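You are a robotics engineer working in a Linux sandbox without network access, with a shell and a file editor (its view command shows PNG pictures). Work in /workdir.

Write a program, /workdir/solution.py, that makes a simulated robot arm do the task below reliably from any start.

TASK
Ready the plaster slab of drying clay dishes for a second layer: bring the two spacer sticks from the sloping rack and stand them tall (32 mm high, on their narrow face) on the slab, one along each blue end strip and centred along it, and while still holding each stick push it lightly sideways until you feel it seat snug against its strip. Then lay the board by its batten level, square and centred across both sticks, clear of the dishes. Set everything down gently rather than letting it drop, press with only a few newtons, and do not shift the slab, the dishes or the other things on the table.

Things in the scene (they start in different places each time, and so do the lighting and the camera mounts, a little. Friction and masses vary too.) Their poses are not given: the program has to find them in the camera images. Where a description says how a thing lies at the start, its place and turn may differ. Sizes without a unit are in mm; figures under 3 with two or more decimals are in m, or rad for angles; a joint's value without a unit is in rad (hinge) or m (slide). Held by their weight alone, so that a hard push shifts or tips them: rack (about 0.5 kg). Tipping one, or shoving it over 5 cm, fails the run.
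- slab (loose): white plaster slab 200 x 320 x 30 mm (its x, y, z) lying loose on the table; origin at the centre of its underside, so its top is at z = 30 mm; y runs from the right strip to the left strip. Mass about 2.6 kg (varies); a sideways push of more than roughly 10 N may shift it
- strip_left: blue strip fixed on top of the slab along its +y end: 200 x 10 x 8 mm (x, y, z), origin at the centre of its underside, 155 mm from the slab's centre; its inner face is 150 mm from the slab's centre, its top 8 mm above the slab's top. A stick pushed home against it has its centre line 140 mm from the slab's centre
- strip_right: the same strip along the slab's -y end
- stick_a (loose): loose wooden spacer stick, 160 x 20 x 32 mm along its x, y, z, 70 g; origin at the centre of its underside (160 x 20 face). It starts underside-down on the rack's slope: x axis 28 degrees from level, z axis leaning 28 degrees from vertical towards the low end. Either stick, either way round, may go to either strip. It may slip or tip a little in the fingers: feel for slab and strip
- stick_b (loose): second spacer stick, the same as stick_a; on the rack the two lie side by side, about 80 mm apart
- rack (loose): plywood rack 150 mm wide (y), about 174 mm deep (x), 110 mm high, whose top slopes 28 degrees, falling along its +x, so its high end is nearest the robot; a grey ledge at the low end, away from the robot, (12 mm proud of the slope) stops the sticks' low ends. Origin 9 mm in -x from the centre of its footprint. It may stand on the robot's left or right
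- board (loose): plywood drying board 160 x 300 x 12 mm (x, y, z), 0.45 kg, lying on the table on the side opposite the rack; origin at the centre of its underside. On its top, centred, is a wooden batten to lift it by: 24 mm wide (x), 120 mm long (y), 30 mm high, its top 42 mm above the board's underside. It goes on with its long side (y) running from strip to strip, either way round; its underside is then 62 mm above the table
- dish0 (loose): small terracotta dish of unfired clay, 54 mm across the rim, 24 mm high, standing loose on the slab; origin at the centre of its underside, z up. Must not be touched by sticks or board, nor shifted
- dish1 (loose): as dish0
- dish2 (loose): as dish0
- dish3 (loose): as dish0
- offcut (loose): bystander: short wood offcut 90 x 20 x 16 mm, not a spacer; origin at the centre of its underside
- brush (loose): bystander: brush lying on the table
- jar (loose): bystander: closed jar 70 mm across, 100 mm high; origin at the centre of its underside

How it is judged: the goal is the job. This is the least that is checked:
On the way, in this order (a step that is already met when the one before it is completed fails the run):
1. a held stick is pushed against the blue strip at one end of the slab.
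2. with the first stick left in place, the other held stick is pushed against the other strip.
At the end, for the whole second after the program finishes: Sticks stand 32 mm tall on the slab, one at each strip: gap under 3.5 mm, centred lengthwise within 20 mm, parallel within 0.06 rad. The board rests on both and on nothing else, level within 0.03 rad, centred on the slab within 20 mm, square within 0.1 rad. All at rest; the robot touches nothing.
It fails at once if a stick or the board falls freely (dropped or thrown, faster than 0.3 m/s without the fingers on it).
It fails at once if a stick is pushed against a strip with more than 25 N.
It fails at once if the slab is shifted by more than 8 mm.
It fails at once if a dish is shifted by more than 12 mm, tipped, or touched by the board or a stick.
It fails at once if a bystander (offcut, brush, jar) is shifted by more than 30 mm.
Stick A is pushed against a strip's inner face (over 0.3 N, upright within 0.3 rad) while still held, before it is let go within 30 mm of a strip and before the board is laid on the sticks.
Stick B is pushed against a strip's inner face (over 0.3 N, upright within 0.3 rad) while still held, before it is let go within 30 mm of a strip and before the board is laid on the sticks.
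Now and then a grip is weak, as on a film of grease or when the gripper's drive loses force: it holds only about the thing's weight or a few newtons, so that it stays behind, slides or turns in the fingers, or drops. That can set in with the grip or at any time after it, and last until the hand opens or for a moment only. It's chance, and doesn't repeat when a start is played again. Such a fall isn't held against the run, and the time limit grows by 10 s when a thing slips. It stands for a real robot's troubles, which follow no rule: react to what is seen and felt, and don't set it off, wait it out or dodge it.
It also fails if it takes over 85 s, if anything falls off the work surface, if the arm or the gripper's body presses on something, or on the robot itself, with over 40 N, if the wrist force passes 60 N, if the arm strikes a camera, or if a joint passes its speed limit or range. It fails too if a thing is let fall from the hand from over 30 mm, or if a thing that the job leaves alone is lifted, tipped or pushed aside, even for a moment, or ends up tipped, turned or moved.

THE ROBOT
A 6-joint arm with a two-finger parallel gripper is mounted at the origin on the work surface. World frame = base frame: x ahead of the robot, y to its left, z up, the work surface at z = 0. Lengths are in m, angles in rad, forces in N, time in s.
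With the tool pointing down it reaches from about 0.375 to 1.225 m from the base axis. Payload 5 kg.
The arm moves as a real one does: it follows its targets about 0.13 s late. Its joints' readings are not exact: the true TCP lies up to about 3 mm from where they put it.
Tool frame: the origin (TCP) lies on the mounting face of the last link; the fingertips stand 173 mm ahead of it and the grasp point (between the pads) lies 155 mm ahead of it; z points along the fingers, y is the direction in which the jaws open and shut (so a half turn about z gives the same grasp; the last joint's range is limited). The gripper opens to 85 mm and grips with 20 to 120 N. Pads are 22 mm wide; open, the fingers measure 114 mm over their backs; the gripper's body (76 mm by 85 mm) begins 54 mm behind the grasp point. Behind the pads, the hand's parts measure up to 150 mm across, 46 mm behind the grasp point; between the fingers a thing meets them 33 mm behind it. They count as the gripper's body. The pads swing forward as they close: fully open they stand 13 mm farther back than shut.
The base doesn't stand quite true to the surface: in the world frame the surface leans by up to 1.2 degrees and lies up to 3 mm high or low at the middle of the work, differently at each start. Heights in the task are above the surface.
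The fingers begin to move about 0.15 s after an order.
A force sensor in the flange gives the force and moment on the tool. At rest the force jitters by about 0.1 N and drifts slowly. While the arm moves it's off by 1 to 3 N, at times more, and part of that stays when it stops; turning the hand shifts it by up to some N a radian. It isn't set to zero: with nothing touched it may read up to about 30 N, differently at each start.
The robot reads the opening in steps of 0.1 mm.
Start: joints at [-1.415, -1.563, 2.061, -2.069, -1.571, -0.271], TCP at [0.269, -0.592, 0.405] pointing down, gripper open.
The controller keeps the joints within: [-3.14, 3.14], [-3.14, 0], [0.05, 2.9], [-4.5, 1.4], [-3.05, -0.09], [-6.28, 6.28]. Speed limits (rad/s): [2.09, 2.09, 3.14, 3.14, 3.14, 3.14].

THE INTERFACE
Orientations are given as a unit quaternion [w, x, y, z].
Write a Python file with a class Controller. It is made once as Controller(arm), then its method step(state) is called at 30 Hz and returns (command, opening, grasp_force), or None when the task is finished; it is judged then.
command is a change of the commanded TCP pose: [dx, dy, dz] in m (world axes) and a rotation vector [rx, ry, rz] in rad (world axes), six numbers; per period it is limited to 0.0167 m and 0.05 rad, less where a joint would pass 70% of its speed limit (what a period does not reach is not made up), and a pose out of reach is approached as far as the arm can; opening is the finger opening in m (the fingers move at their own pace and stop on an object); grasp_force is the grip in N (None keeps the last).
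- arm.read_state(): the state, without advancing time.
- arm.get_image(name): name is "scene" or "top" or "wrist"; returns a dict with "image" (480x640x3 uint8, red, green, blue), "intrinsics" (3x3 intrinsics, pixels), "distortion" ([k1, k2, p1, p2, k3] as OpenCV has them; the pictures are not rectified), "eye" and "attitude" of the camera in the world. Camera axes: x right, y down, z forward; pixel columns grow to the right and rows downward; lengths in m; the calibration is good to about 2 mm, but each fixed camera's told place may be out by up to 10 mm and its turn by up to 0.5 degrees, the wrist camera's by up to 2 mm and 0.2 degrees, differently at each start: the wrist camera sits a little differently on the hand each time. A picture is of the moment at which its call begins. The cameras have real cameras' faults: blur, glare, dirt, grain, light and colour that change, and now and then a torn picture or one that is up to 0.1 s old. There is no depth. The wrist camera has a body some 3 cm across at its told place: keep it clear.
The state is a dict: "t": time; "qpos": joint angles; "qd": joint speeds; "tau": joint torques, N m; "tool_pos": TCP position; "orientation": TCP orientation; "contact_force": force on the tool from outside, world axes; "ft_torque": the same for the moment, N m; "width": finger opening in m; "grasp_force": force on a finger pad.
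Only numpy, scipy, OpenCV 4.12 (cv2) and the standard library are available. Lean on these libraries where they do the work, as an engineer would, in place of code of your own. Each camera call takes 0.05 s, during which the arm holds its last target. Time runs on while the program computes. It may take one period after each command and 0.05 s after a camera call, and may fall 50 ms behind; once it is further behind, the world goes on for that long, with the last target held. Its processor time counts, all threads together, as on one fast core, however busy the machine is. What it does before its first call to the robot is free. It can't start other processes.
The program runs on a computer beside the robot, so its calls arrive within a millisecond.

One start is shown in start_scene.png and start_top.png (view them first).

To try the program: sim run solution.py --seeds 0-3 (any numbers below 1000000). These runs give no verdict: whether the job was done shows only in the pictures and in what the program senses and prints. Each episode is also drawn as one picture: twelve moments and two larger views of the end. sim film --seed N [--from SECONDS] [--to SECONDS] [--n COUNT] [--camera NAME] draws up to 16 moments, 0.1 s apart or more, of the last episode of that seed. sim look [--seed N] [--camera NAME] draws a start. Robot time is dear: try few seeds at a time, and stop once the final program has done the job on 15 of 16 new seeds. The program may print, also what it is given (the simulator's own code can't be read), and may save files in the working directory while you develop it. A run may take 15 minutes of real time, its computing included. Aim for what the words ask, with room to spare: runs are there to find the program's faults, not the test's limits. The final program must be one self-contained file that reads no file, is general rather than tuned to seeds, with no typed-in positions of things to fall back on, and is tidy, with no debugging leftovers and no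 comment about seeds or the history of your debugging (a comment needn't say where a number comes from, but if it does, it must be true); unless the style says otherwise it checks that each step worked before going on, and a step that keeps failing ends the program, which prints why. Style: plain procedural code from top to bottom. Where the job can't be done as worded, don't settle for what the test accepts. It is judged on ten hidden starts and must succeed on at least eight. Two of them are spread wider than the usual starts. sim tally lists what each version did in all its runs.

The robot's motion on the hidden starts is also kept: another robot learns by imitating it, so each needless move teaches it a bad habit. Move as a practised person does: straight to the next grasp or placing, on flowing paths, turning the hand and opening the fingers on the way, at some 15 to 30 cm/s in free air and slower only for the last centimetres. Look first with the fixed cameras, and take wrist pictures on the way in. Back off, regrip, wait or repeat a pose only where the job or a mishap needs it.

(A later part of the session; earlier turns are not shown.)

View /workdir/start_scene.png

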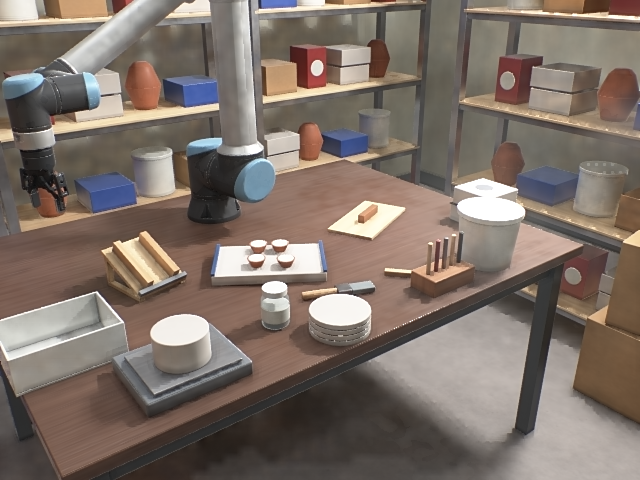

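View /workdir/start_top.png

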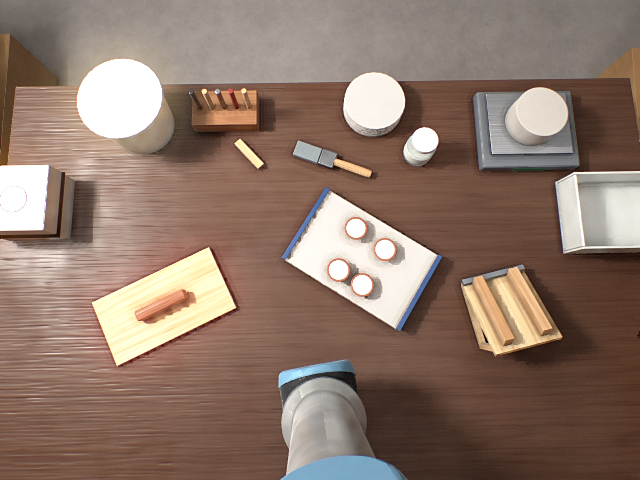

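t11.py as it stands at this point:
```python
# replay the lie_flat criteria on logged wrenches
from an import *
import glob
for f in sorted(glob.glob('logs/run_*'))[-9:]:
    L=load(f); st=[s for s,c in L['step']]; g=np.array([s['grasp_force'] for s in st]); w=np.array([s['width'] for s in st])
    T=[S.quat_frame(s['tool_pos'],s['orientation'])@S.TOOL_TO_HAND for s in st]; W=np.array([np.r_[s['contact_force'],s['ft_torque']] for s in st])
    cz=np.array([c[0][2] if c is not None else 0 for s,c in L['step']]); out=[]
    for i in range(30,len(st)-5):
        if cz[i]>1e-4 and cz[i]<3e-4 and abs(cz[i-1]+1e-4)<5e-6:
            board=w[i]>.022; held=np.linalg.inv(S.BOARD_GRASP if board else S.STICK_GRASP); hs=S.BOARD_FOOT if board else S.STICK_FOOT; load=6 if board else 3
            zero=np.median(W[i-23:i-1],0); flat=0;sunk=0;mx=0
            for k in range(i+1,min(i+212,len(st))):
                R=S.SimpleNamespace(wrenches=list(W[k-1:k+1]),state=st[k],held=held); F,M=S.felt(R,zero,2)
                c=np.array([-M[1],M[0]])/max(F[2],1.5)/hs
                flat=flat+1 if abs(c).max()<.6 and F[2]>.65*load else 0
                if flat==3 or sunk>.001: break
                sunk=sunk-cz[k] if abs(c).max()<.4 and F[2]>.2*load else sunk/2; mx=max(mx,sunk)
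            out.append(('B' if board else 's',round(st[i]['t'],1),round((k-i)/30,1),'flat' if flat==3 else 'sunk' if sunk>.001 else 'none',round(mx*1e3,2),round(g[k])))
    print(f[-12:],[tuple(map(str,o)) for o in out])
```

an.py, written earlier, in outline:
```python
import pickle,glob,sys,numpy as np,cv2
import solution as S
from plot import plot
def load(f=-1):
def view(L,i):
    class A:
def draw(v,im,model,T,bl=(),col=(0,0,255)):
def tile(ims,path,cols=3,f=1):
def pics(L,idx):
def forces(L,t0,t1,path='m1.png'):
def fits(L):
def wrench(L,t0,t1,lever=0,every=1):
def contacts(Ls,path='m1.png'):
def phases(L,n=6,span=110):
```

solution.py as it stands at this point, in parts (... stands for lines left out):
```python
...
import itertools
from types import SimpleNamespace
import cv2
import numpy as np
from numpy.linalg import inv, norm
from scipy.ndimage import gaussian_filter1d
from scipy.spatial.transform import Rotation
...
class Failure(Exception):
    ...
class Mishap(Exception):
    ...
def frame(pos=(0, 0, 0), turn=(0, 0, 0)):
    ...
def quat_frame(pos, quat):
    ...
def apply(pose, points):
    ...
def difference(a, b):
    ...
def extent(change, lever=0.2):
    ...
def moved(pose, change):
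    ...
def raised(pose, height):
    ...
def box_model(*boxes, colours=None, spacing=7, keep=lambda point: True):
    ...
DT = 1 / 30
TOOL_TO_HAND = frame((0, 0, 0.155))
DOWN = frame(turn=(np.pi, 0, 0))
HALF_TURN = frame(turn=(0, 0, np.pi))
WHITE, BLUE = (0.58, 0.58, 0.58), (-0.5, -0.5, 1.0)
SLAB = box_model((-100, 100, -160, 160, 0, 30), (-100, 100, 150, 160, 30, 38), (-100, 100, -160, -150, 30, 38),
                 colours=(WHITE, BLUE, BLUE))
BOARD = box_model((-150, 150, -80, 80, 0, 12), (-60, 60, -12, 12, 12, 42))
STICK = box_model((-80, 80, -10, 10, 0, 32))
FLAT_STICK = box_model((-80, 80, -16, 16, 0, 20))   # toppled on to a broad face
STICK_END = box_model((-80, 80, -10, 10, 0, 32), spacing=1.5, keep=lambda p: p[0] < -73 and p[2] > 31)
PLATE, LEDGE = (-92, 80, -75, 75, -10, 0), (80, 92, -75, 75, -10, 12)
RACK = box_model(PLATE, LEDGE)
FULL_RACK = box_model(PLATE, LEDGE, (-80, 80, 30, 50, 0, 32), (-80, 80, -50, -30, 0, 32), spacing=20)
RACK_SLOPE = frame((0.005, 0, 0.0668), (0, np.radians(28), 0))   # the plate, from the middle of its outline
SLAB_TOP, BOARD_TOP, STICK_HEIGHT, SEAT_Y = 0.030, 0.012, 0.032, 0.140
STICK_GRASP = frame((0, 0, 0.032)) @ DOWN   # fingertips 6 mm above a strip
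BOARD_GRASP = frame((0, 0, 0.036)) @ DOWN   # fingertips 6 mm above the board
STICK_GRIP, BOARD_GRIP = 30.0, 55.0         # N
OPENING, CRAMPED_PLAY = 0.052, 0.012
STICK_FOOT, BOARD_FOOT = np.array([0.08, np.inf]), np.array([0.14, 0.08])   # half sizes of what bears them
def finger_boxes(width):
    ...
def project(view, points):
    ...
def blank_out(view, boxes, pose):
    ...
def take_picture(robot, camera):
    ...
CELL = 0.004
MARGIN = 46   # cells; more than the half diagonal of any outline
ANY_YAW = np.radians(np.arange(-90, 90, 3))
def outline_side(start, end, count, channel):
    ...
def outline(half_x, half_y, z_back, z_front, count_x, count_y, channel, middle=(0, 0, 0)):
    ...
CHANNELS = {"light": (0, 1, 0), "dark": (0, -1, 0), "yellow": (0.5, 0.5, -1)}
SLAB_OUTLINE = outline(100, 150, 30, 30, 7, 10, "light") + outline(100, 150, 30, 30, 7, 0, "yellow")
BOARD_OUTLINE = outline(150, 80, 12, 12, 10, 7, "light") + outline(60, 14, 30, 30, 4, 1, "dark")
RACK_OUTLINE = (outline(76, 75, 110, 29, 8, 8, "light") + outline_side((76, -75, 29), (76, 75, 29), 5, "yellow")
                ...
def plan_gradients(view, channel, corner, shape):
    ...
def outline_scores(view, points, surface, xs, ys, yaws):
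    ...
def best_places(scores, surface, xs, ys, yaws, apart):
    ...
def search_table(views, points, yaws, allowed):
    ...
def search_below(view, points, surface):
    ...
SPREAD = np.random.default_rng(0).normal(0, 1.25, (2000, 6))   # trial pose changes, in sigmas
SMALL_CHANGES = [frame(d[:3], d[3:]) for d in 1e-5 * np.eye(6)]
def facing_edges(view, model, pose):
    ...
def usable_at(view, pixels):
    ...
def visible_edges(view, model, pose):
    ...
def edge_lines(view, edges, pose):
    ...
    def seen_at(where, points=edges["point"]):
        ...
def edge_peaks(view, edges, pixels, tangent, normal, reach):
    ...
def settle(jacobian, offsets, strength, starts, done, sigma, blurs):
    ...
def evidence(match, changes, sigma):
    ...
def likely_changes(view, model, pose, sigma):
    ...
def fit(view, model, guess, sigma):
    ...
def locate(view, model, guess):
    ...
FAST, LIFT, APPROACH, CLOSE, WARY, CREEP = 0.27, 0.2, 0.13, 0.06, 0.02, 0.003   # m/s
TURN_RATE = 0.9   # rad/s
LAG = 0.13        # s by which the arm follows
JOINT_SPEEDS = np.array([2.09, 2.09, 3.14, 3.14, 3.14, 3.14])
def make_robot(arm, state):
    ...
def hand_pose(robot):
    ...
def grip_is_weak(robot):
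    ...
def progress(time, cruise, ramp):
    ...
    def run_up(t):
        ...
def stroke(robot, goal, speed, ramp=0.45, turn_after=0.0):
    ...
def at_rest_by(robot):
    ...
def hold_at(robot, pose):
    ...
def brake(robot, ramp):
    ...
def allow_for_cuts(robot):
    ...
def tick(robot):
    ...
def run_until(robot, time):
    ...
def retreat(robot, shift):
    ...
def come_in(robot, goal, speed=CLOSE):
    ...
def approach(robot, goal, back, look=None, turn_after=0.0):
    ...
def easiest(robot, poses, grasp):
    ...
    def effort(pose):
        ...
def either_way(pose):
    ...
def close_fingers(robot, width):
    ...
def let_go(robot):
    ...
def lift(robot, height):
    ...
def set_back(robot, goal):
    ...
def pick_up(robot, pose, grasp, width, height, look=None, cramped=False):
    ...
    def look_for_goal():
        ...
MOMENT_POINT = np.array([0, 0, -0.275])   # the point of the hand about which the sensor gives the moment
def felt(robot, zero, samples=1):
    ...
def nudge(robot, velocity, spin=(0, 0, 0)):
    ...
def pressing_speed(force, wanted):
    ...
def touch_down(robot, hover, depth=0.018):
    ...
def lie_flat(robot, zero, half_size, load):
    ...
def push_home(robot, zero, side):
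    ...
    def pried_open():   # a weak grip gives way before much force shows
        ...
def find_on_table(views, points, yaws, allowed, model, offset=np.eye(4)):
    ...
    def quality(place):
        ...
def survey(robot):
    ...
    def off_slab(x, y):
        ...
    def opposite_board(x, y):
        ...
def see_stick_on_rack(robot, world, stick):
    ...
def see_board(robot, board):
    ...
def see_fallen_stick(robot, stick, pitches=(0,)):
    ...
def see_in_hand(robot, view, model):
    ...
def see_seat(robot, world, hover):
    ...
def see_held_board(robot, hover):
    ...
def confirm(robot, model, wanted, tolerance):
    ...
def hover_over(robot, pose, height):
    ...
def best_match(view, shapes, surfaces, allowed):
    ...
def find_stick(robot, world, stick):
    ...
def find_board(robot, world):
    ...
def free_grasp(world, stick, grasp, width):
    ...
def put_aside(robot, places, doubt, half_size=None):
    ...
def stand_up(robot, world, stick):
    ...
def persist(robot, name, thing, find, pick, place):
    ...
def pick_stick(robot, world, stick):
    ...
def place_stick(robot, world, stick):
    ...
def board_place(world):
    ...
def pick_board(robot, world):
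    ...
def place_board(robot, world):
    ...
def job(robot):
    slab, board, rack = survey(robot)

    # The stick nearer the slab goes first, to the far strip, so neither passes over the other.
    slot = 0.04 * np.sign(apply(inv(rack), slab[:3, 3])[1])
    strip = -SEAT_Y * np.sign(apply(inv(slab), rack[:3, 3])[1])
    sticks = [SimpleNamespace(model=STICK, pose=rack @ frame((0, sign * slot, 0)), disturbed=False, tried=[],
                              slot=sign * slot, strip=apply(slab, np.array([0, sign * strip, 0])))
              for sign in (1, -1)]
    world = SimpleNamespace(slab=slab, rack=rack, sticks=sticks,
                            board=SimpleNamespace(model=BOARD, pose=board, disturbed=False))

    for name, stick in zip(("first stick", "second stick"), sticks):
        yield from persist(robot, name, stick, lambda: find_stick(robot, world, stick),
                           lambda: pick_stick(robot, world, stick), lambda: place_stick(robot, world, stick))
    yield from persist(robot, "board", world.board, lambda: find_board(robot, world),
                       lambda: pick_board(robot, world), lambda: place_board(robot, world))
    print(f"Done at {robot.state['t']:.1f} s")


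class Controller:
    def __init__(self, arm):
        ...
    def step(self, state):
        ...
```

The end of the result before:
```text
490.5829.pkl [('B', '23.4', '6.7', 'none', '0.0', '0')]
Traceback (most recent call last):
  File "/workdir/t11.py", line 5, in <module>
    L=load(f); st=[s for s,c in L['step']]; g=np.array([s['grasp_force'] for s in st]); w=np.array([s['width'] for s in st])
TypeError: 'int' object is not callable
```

```bash
cd /workdir && sed -i 's/load=6 if/ld=6 if/; s/\*load/*ld/g; s/\[-9:\]/[-14:]/' t11.py && python3 t11.py
```

```text
036.3530.pkl []
036.4085.pkl []
036.5577.pkl []
363.3574.pkl [('s', '16.2', '0.1', 'flat', '0.0', '30'), ('s', '27.7', '1.4', 'flat', '0.0', '30'), ('B', '40.0', '0.7', 'flat', '0.0', '55')]
412.1544.pkl [('s', '12.7', '0.1', 'flat', '0.0', '30')]
490.5829.pkl [('B', '23.4', '6.7', 'none', '0.0', '0')]
528.8036.pkl []
648.7441.pkl [('s', '14.9', '0.2', 'flat', '0.0', '31'), ('s', '26.2', '0.3', 'flat', '0.0', '31'), ('B', '38.2', '0.9', 'flat', '0.05', '55')]
705.9763.pkl [('B', '26.6', '7.0', 'none', '0.0', '34'), ('s', '41.5', '0.4', 'flat', '0.0', '34')]
919.2524.pkl [('B', '28.8', '7.0', 'none', '0.0', '34'), ('s', '43.8', '0.3', 'flat', '0.0', '34'), ('s', '57.4', '0.8', 'flat', '0.0', '31'), ('s', '70.4', '0.1', 'flat', '0.0', '31'), ('B', '82.3', '0.7', 'flat', '0.0', '56')]
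045.2539.pkl [('s', '9.7', '0.7', 'flat', '0.0', '31'), ('s', '22.3', '0.9', 'flat', '0.0', '30'), ('B', '40.4', '1.4', 'flat', '0.0', '55')]
416.2043.pkl [('s', '10.5', '0.5', 'flat', '0.1', '32'), ('s', '22.0', '0.5', 'flat', '0.0', '31'), ('B', '33.2', '1.8', 'flat', '0.0', '56')]
502.9563.pkl [('s', '11.8', '1.0', 'flat', '0.5', '33'), ('s', '27.0', '0.5', 'flat', '0.05', '31'), ('B', '39.6', '0.3', 'flat', '0.01', '55')]
572.4463.pkl [('s', '13.2', '1.1', 'sunk', '1.03', '8'), ('s', '23.7', '1.3', 'flat', '0.04', '33'), ('s', '39.4', '0.3', 'flat', '0.0', '31'), ('B', '49.2', '1.0', 'flat', '0.0', '55')]
```

```bash
cd /workdir && cat solution.py rec.py > dev_16.py && cat >> dev_16.py <<'X'
_B2 = Controller
class Controller(_B2):
    k = 0; n = 0; on = False
    def step(s, st):
        c = super().step(st)
        if c is None: return c
        s.k = s.k + 1 if abs(c[0][2] + 1e-4) < 5e-6 and c[1] == 0 else 0
        if s.k == 25 and not s.on: s.on = True; s.n += 1
        if c[1] > 0: s.on = False
        if s.on and s.n <= 2: return c[0], (0.0199, 0.0203)[s.n - 1], c[2]
        return c
X
sim run dev_16.py --seeds 16 && python3 - <<'E'
from an import *
L=load(-1); forces(L,0,45)
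for j,m,M,g,s,bl,r in L['fit']:
    if m=='STICK' and s[0]==.005: print(L['shot'][j][1]['t'],r[1],S.difference(np.eye(4),np.linalg.inv(g)@r[0]))
idx=[j for j,m,M,g,s,bl,r in L['fit'] if m=='STICK' and s[0]==.005]
tile(pics(L,idx),'m2.png',2)
E
```

View /workdir/m1.png

View /workdir/m2.png

```text
seed 16: ran (41.28 s, 0.53 s of it while the program computed)
  peaks (forces smoothed over 0.04 s; joint_speed as a share of its limit): {'wrist_N': 10.21, 'joint_speed': 0.38}
  printed:
    log /workdir/logs/run_1799217759.9989.pkl
    Done at 39.9 s
seed 16 drawn, picture: /workdir/pics/film_55_16.png
1 run
13.2583 0.8228031238657366 [ 0.0004  0.0011 -0.0017 -0.0001  0.      0.0012]
29.5083 0.9063867606760644 [ 0.0004  0.0004 -0.0018 -0.0001 -0.0004 -0.0011]
```

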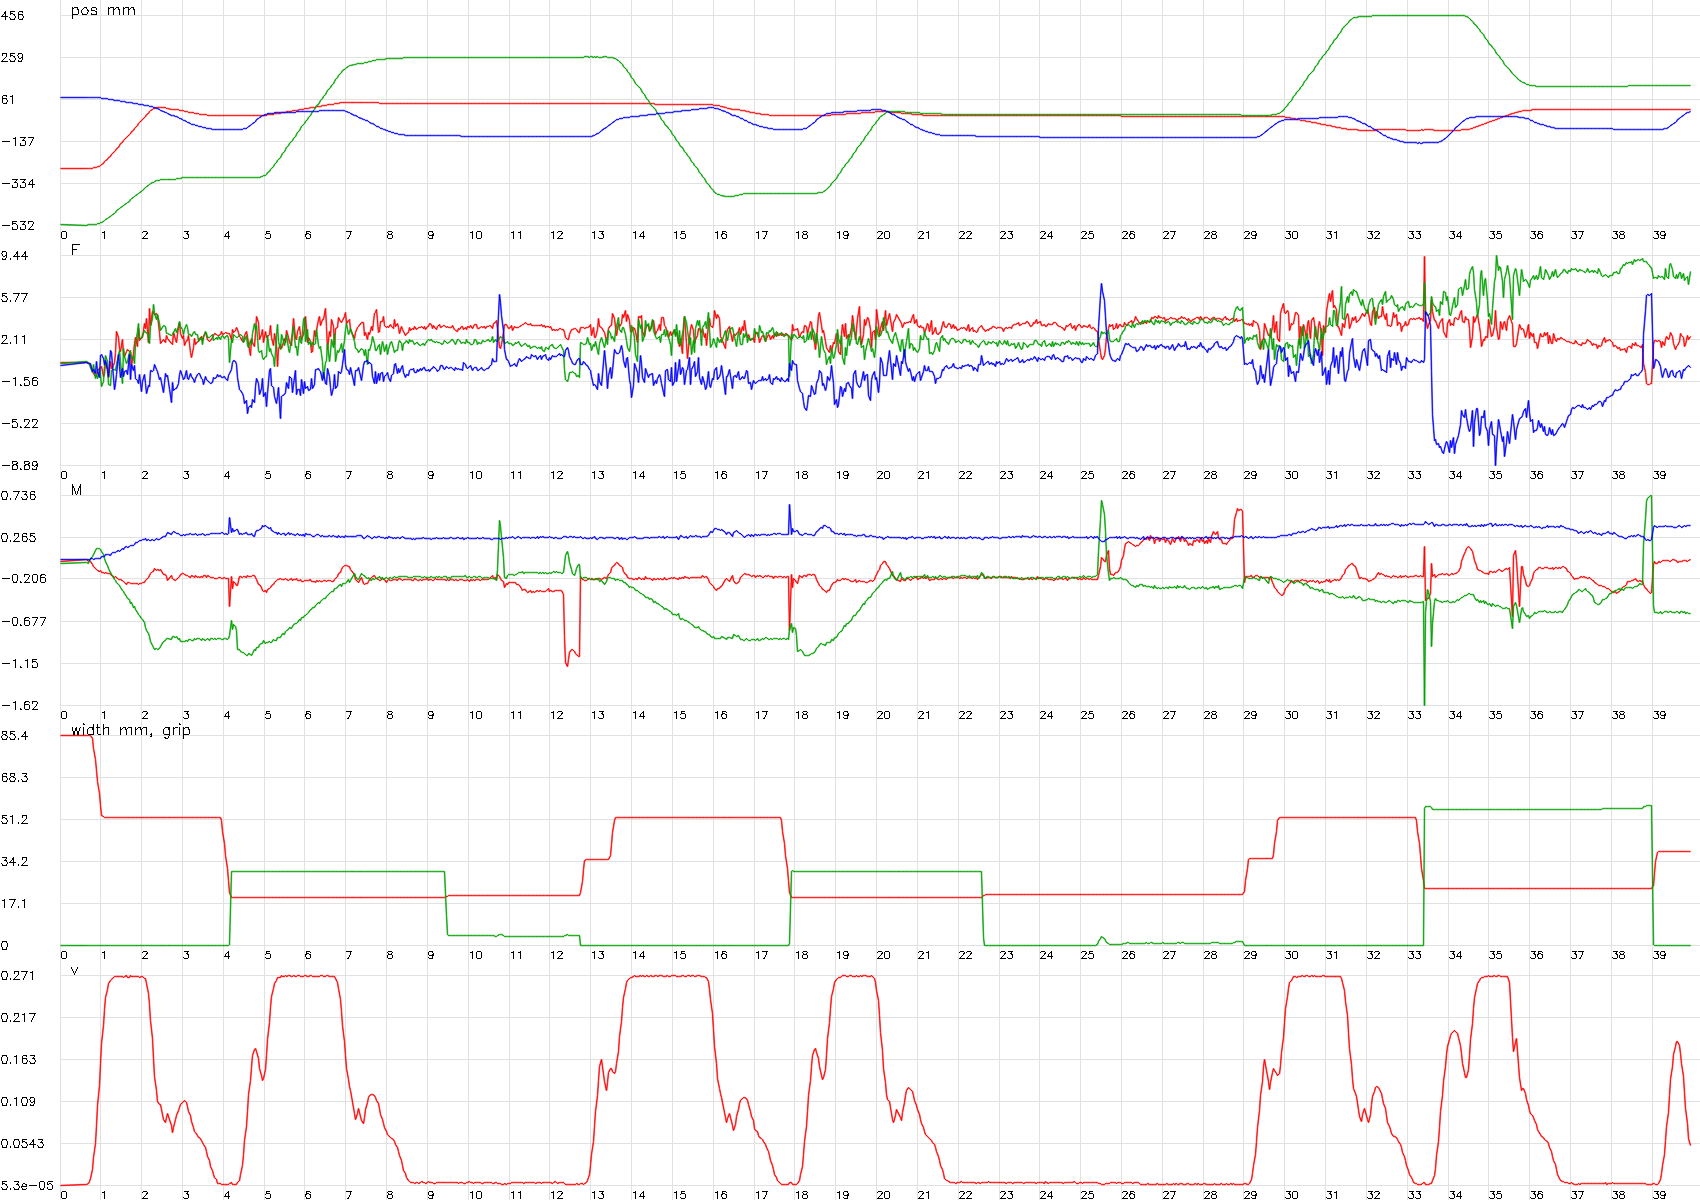

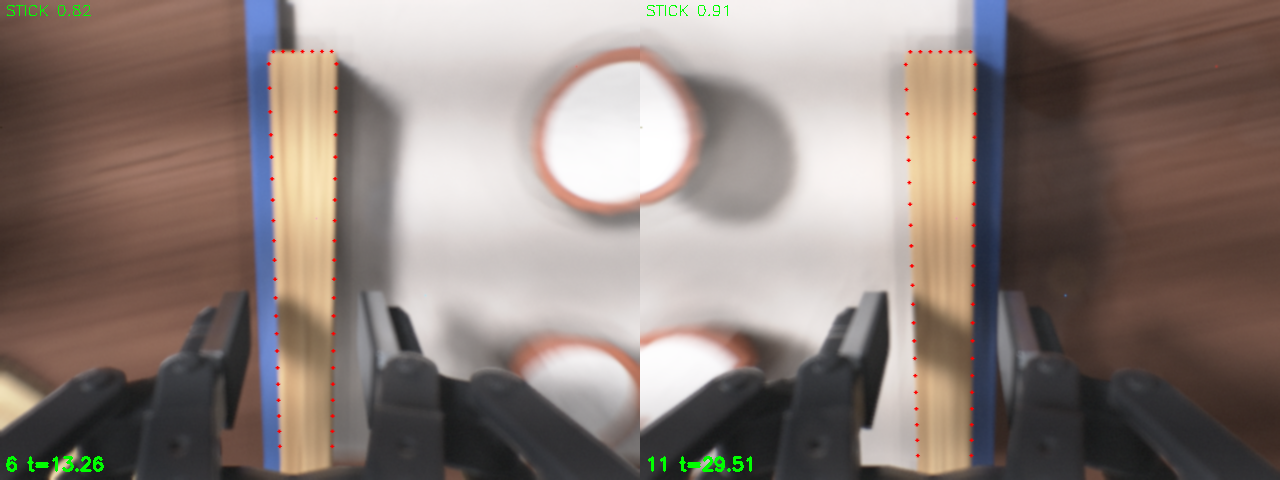

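```bash
cd /workdir && awk 'length>120{print "long: "FNR}' solution.py; python3 - <<'E'
import ast,re
s=open('solution.py').read(); t=ast.parse(s)
names=[n.name for n in t.body if isinstance(n,(ast.FunctionDef,ast.ClassDef))]+[x.id for n in t.body if isinstance(n,ast.Assign) for tg in n.targets for x in ast.walk(tg) if isinstance(x,ast.Name)]
print('unused:',[n for n in names if len(re.findall(r'\b'+n+r'\b',s))<2]); print(len(s.splitlines()),'lines')
E
grep -n "print(\|seed\|debug" solution.py; sed -n '/^# -* gripping/,/^def push_home/p' solution.py; grep -n "\.model" solution.py
```

```text
unused: ['Controller']
1026 lines
596:        print(f"{robot.state['t']:.1f} s: the grip went weak; gripping again")
769:        print(f"{robot.state['t']:.1f} s: it has moved in the fingers")
923:            print(f"{robot.state['t']:.1f} s: {reason}")
1008:    print(f"Done at {robot.state['t']:.1f} s")
1025:            print(f"Stopped at {state['t']:.1f} s: {failure}")
# ---------------------------------------------------------------- gripping

def close_fingers(robot, width):
    """Close on something that should be this wide."""
    robot.opening = 0.0
    widths = []
    while len(widths) < 9 or widths[-3] - widths[-1] > 5e-4:
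        yield from tick(robot)
        widths.append(robot.state["width"])
    robot.held_width = widths[-1]
    if abs(robot.held_width - width) > 0.005:
        yield from let_go(robot)
        raise Mishap(f"the fingers closed to {1000 * widths[-1]:.0f} mm, not {1000 * width:.0f} mm")


def let_go(robot):
    width = robot.state["width"]
    robot.opening, robot.held = width + 0.015, None
    for _ in range(45):
        yield from tick(robot)
        if robot.state["width"] > width + 0.002:
            return
    raise Failure("the fingers do not open")


def lift(robot, height):
    """Lift what is held; if the grip gives way in the first centimetre, stop and return False."""
    start = robot.goal[2, 3]
    corner = stroke(robot, raised(robot.goal, height), LIFT) + 0.05
    while robot.clock < corner - DT / 2:
        if grip_is_weak(robot) and hand_pose(robot)[2, 3] < start + 0.01:
            brake(robot, 0.1)
            yield from run_until(robot, robot.clock + 0.35)
            return False
        yield from tick(robot)
    return True


def set_back(robot, goal):
    """Lower a weakly held thing again and reopen round it.  If it has slid, it touches before the goal."""
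    hanging = np.median(robot.wrenches[-4:], axis=0)[2]
    while robot.goal[2, 3] > goal[2, 3] and robot.wrenches[-1][2] < hanging + 2.5:
        speed = 3 * CREEP if grip_is_weak(robot) else CREEP
        hold_at(robot, raised(robot.goal, -speed * DT))
        yield from tick(robot)
    yield from let_go(robot)
    yield from come_in(robot, goal)


def pick_up(robot, pose, grasp, width, height, look=None, cramped=False):
    """Grasp the thing at pose and lift it.  look() returns its pose in a wrist picture, or None."""
    def look_for_goal():
        seen = look()
        return None if seen is None else seen @ grasp

    robot.opening = width + CRAMPED_PLAY if cramped else OPENING
    goal = pose @ grasp
    goal = yield from approach(robot, goal, -0.125 * goal[:3, 2], look_for_goal if look else None)
    if not (yield from come_in(robot, goal, WARY if cramped else CLOSE)):
        raise Mishap("the fingers ran into something")
    for _ in range(3):
        yield from close_fingers(robot, width)
        robot.held = inv(grasp)
        if (yield from lift(robot, height)):
            return
        print(f"{robot.state['t']:.1f} s: the grip went weak; gripping again")
        yield from set_back(robot, goal)
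    raise Mishap("the grip stays weak")


# ---------------------------------------------------------------- feeling
# Contact is stiff and the arm follows late, so the last millimetres are crept, and on a
# touch the command steps back by what the arm has yet to do.

MOMENT_POINT = np.array([0, 0, -0.275])   # the point of the hand about which the sensor gives the moment


def felt(robot, zero, samples=1):
    """Force and moment on the held thing, in its own axes and about its origin."""
    wrench = np.mean(robot.wrenches[-samples:], axis=0) - zero
    hand = hand_pose(robot)
    pose = hand @ robot.held
    moment = wrench[3:] - np.cross(pose[:3, 3] - apply(hand, MOMENT_POINT), wrench[:3])
    return wrench[:3] @ pose[:3, :3], moment @ pose[:3, :3]


def nudge(robot, velocity, spin=(0, 0, 0)):
    """Move the held thing for one period, in its own axes."""
    step = frame(DT * np.array(velocity), DT * np.array(spin))
    hold_at(robot, robot.goal @ robot.held @ step @ inv(robot.held))
    yield from tick(robot)


def pressing_speed(force, wanted):
    """Speed at which to move in, so that the force comes to the wanted one."""
    return np.clip(0.0006 * (wanted - force), -0.005, 0.002)


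def touch_down(robot, hover, depth=0.018):
    """Come in to hover and lower the held thing until it touches; returns the sensor's reading in free air."""
    slide = 0.01 if robot.slackened else 0.0   # by which it may hang lower than it is thought to
    yield from come_in(robot, raised(hover, slide))
    calm = len(robot.wrenches) - 3
    for _ in range(5):
        yield from nudge(robot, (0, 0, -CREEP))
    for _ in range(int((depth + slide) / CREEP / DT)):
        zero = np.median(robot.wrenches[max(calm, len(robot.wrenches) - 24):-2], axis=0)
        if felt(robot, zero)[0][2] > (0.9 if grip_is_weak(robot) else 1.2):
            yield from nudge(robot, (0, 0, 0.6 * CREEP * LAG / DT))
            return zero
        yield from nudge(robot, (0, 0, -CREEP))
    raise Mishap("nothing was felt under it")


def lie_flat(robot, zero, half_size, load):
    """Pivot the held thing about whichever edge touches, until the load is borne near its middle.

    In a weak grip the load stays small: the thing lies flat and the fingers slide down it.
    """
    flat, sunk = 0, 0.0
    for count in range(int(7 / DT)):
        force, moment = felt(robot, zero, 2)
        centre = np.array([-moment[1], moment[0]]) / max(force[2], 1.5) / half_size
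        flat = flat + 1 if abs(centre).max() < 0.6 and force[2] > 0.65 * load else 0
        if flat == 3 or sunk > 0.001:
            return
        most = 0.0014 if count * DT < 2.5 else CREEP   # faster only if it is far from flat
        pivot = most * np.sign(centre) * np.clip((abs(centre) - 0.3) / 0.5, 0, 1)
        down = min(abs(pivot).sum() + pressing_speed(force[2], load), most * max(1, load / 4))
        sunk = sunk + down * DT if abs(centre).max() < 0.4 and force[2] > 0.2 * load else sunk / 2
        yield from nudge(robot, (0, 0, -down), (pivot[1] / half_size[1], -pivot[0] / half_size[0], 0))
    raise Mishap("it does not lie flat")


def push_home(robot, zero, side):
749:    pose, quality = max((fit(view, stick.model, stick.pose @ frame(turn=(0, pitch, 0)),
838:    stick.model, pose = best_match(take_picture(robot, "wrist"), shapes, surfaces,
845:    if stick.model is FLAT_STICK:
907:    stick.model = STICK
```

```bash
cd /workdir && python3 - <<'E'
s=open('solution.py').read()
a='''    world = SimpleNamespace(slab=slab, rack=rack, sticks=sticks,
                            board=SimpleNamespace(model=BOARD, pose=board, disturbed=False))
'''
assert a in s
s=s.replace(a,'''    world = SimpleNamespace(slab=slab, rack=rack, sticks=sticks, board=SimpleNamespace(pose=board, disturbed=False))
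''')
open('solution.py','w').write(s)
E
awk 'length>120{print "long: "FNR}' solution.py; sim run solution.py --seeds 200-203
```

```text
seed 200: ran (38.0 s, 0.58 s of it while the program computed)
  peaks (forces smoothed over 0.04 s; joint_speed as a share of its limit): {'wrist_N': 13.33, 'joint_speed': 0.28}
  printed:
    Done at 36.6 s
seed 201: ran (37.56 s, 0.46 s of it while the program computed)
  peaks (forces smoothed over 0.04 s; joint_speed as a share of its limit): {'wrist_N': 8.82, 'joint_speed': 0.4}
  printed:
    20.3 s: it has moved in the fingers
    Done at 36.2 s
seed 202: ran (42.33 s, 0.58 s of it while the program computed)
  peaks (forces smoothed over 0.04 s; joint_speed as a share of its limit): {'wrist_N': 8.42, 'joint_speed': 0.42}
  printed:
    18.3 s: the grip went weak; gripping again
    Done at 41.0 s
seed 203: ran (41.99 s, 0.64 s of it while the program computed)
  peaks (forces smoothed over 0.04 s; joint_speed as a share of its limit): {'wrist_N': 10.47, 'joint_speed': 0.37}
  printed:
    Done at 40.6 s
seed 200 drawn, picture: /workdir/pics/film_59_200.png
seed 201 drawn, picture: /workdir/pics/film_59_201.png
seed 202 drawn, picture: /workdir/pics/film_59_202.png
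seed 203 drawn, picture: /workdir/pics/film_59_203.png
4 run
```

```bash
cd /workdir && cat > chk.py <<'E'
import sys,subprocess,cv2,glob,numpy as np
rows=[]
for a in sys.argv[1:]:
    seed,T=a.split(':'); T=float(T)
    def film(t,cam):
        o=subprocess.run(f'sim film --seed {seed} --from {t} --to {t+.1} --n 1 --camera {cam}',shell=True,capture_output=True,text=True).stdout
        return cv2.imread(o.split('picture:')[1].split()[0])
    top=film(T-7.6,'top'); print(top.shape)
    im=cv2.imread(sorted(glob.glob(f'pics/film_*_{seed}.png'))[-1])
    rows.append(np.hstack([cv2.resize(top,(600,450),interpolation=cv2.INTER_CUBIC),cv2.resize(im[450:675,900:1200],(600,450)),im[675:,:600]]))
cv2.imwrite('m2.png',np.vstack(rows))
E
python3 chk.py 200:36.6 201:36.2 202:41 203:40.6; sim film --seed 201 --from 17.5 --to 25 --n 16 --camera wrist
```

View /workdir/m2.png

```text
(450, 1200, 3)
(450, 1200, 3)
(450, 1200, 3)
(450, 1200, 3)
picture: /workdir/pics/part_11_201.png
```

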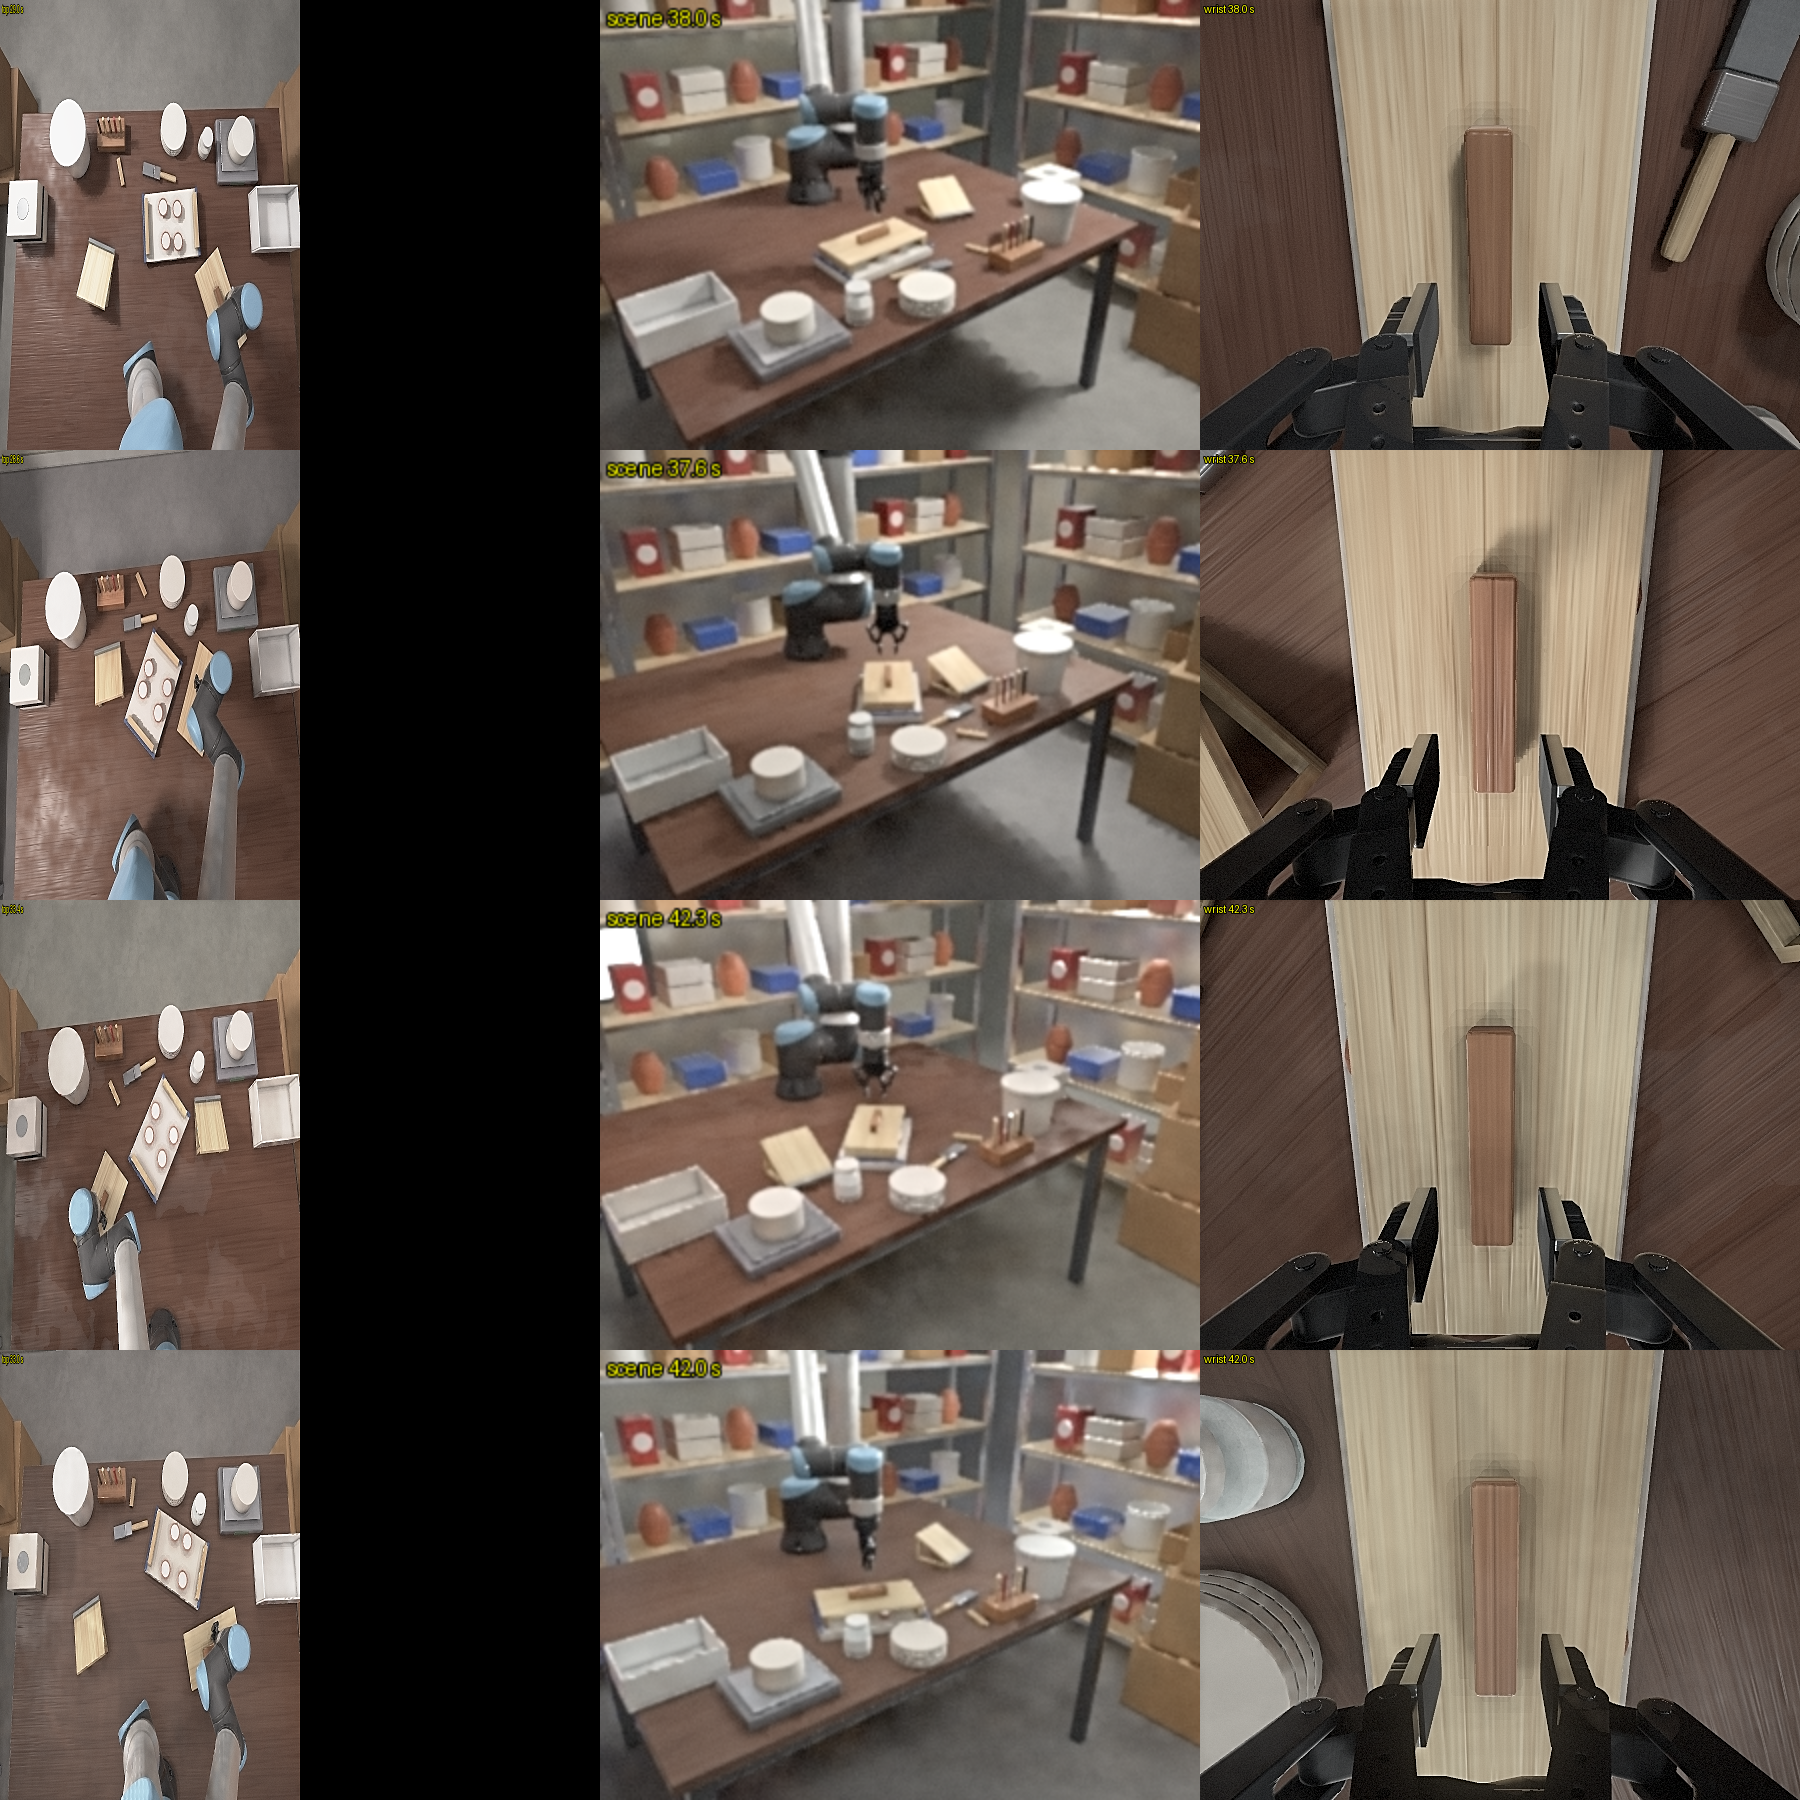

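View /workdir/pics/part_11_201.png

```bash
cd /workdir && sed -i "s/cv2.resize(top,(600,450),interpolation=cv2.INTER_CUBIC)/cv2.resize(top[90:360,120:480],(600,450),interpolation=cv2.INTER_CUBIC)/; s/; print(top.shape)//" chk.py; sim run solution.py --seeds 204-207
```

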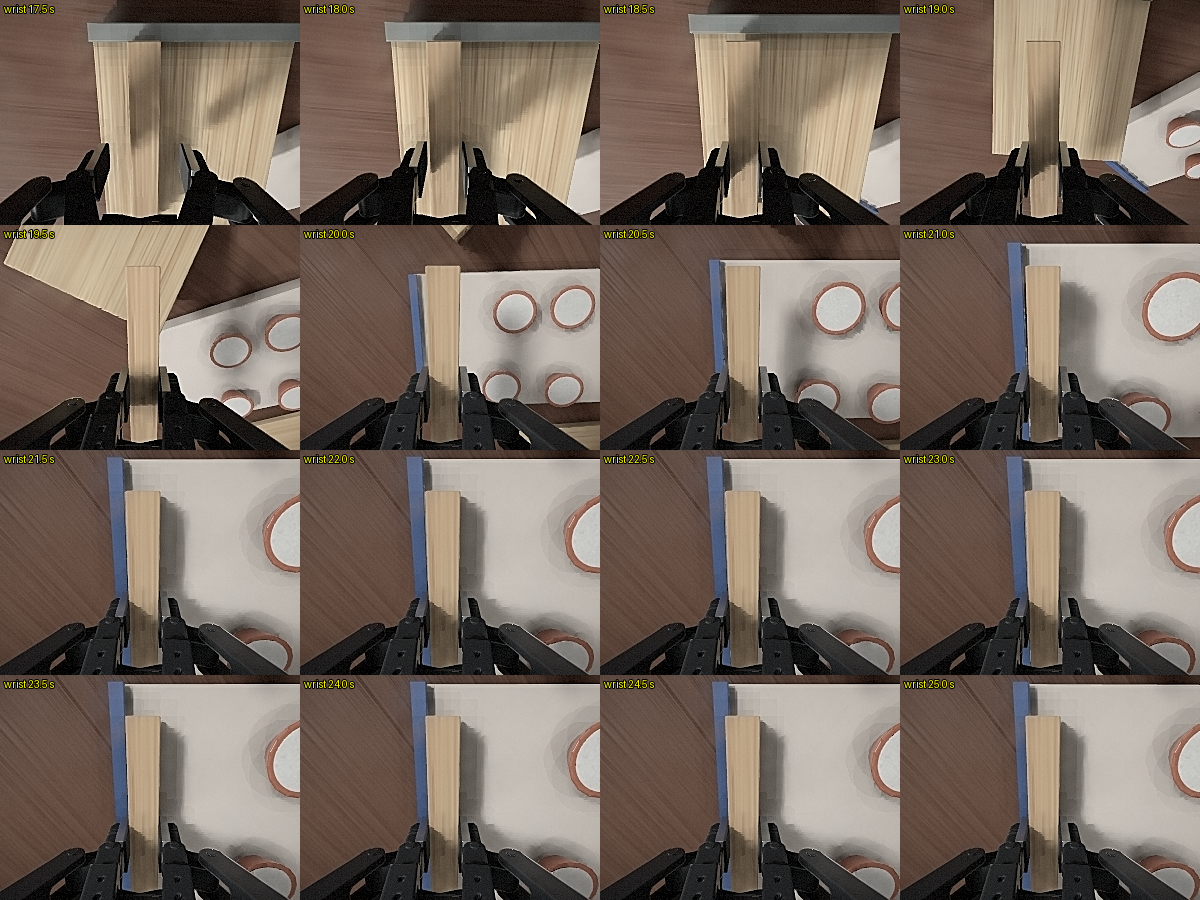

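```text
seed 204: ran (39.12 s, 0.43 s of it while the program computed)
  peaks (forces smoothed over 0.04 s; joint_speed as a share of its limit): {'wrist_N': 12.76, 'joint_speed': 0.28}
  printed:
    Done at 37.8 s
seed 205: ran (36.72 s, 0.67 s of it while the program computed)
  peaks (forces smoothed over 0.04 s; joint_speed as a share of its limit): {'wrist_N': 12.23, 'joint_speed': 0.31}
  printed:
    Done at 35.4 s
seed 206: ran (36.23 s, 0.41 s of it while the program computed)
  peaks (forces smoothed over 0.04 s; joint_speed as a share of its limit): {'wrist_N': 7.44, 'joint_speed': 0.4}
  printed:
    Done at 34.9 s
seed 207: ran (38.5 s, 1.18 s of it while the program computed)
  peaks (forces smoothed over 0.04 s; joint_speed as a share of its limit): {'wrist_N': 8.36, 'joint_speed': 0.4}
  printed:
    Done at 37.1 s
seed 204 drawn, picture: /workdir/pics/film_63_204.png
seed 205 drawn, picture: /workdir/pics/film_63_205.png
seed 206 drawn, picture: /workdir/pics/film_63_206.png
seed 207 drawn, picture: /workdir/pics/film_63_207.png
4 run
```

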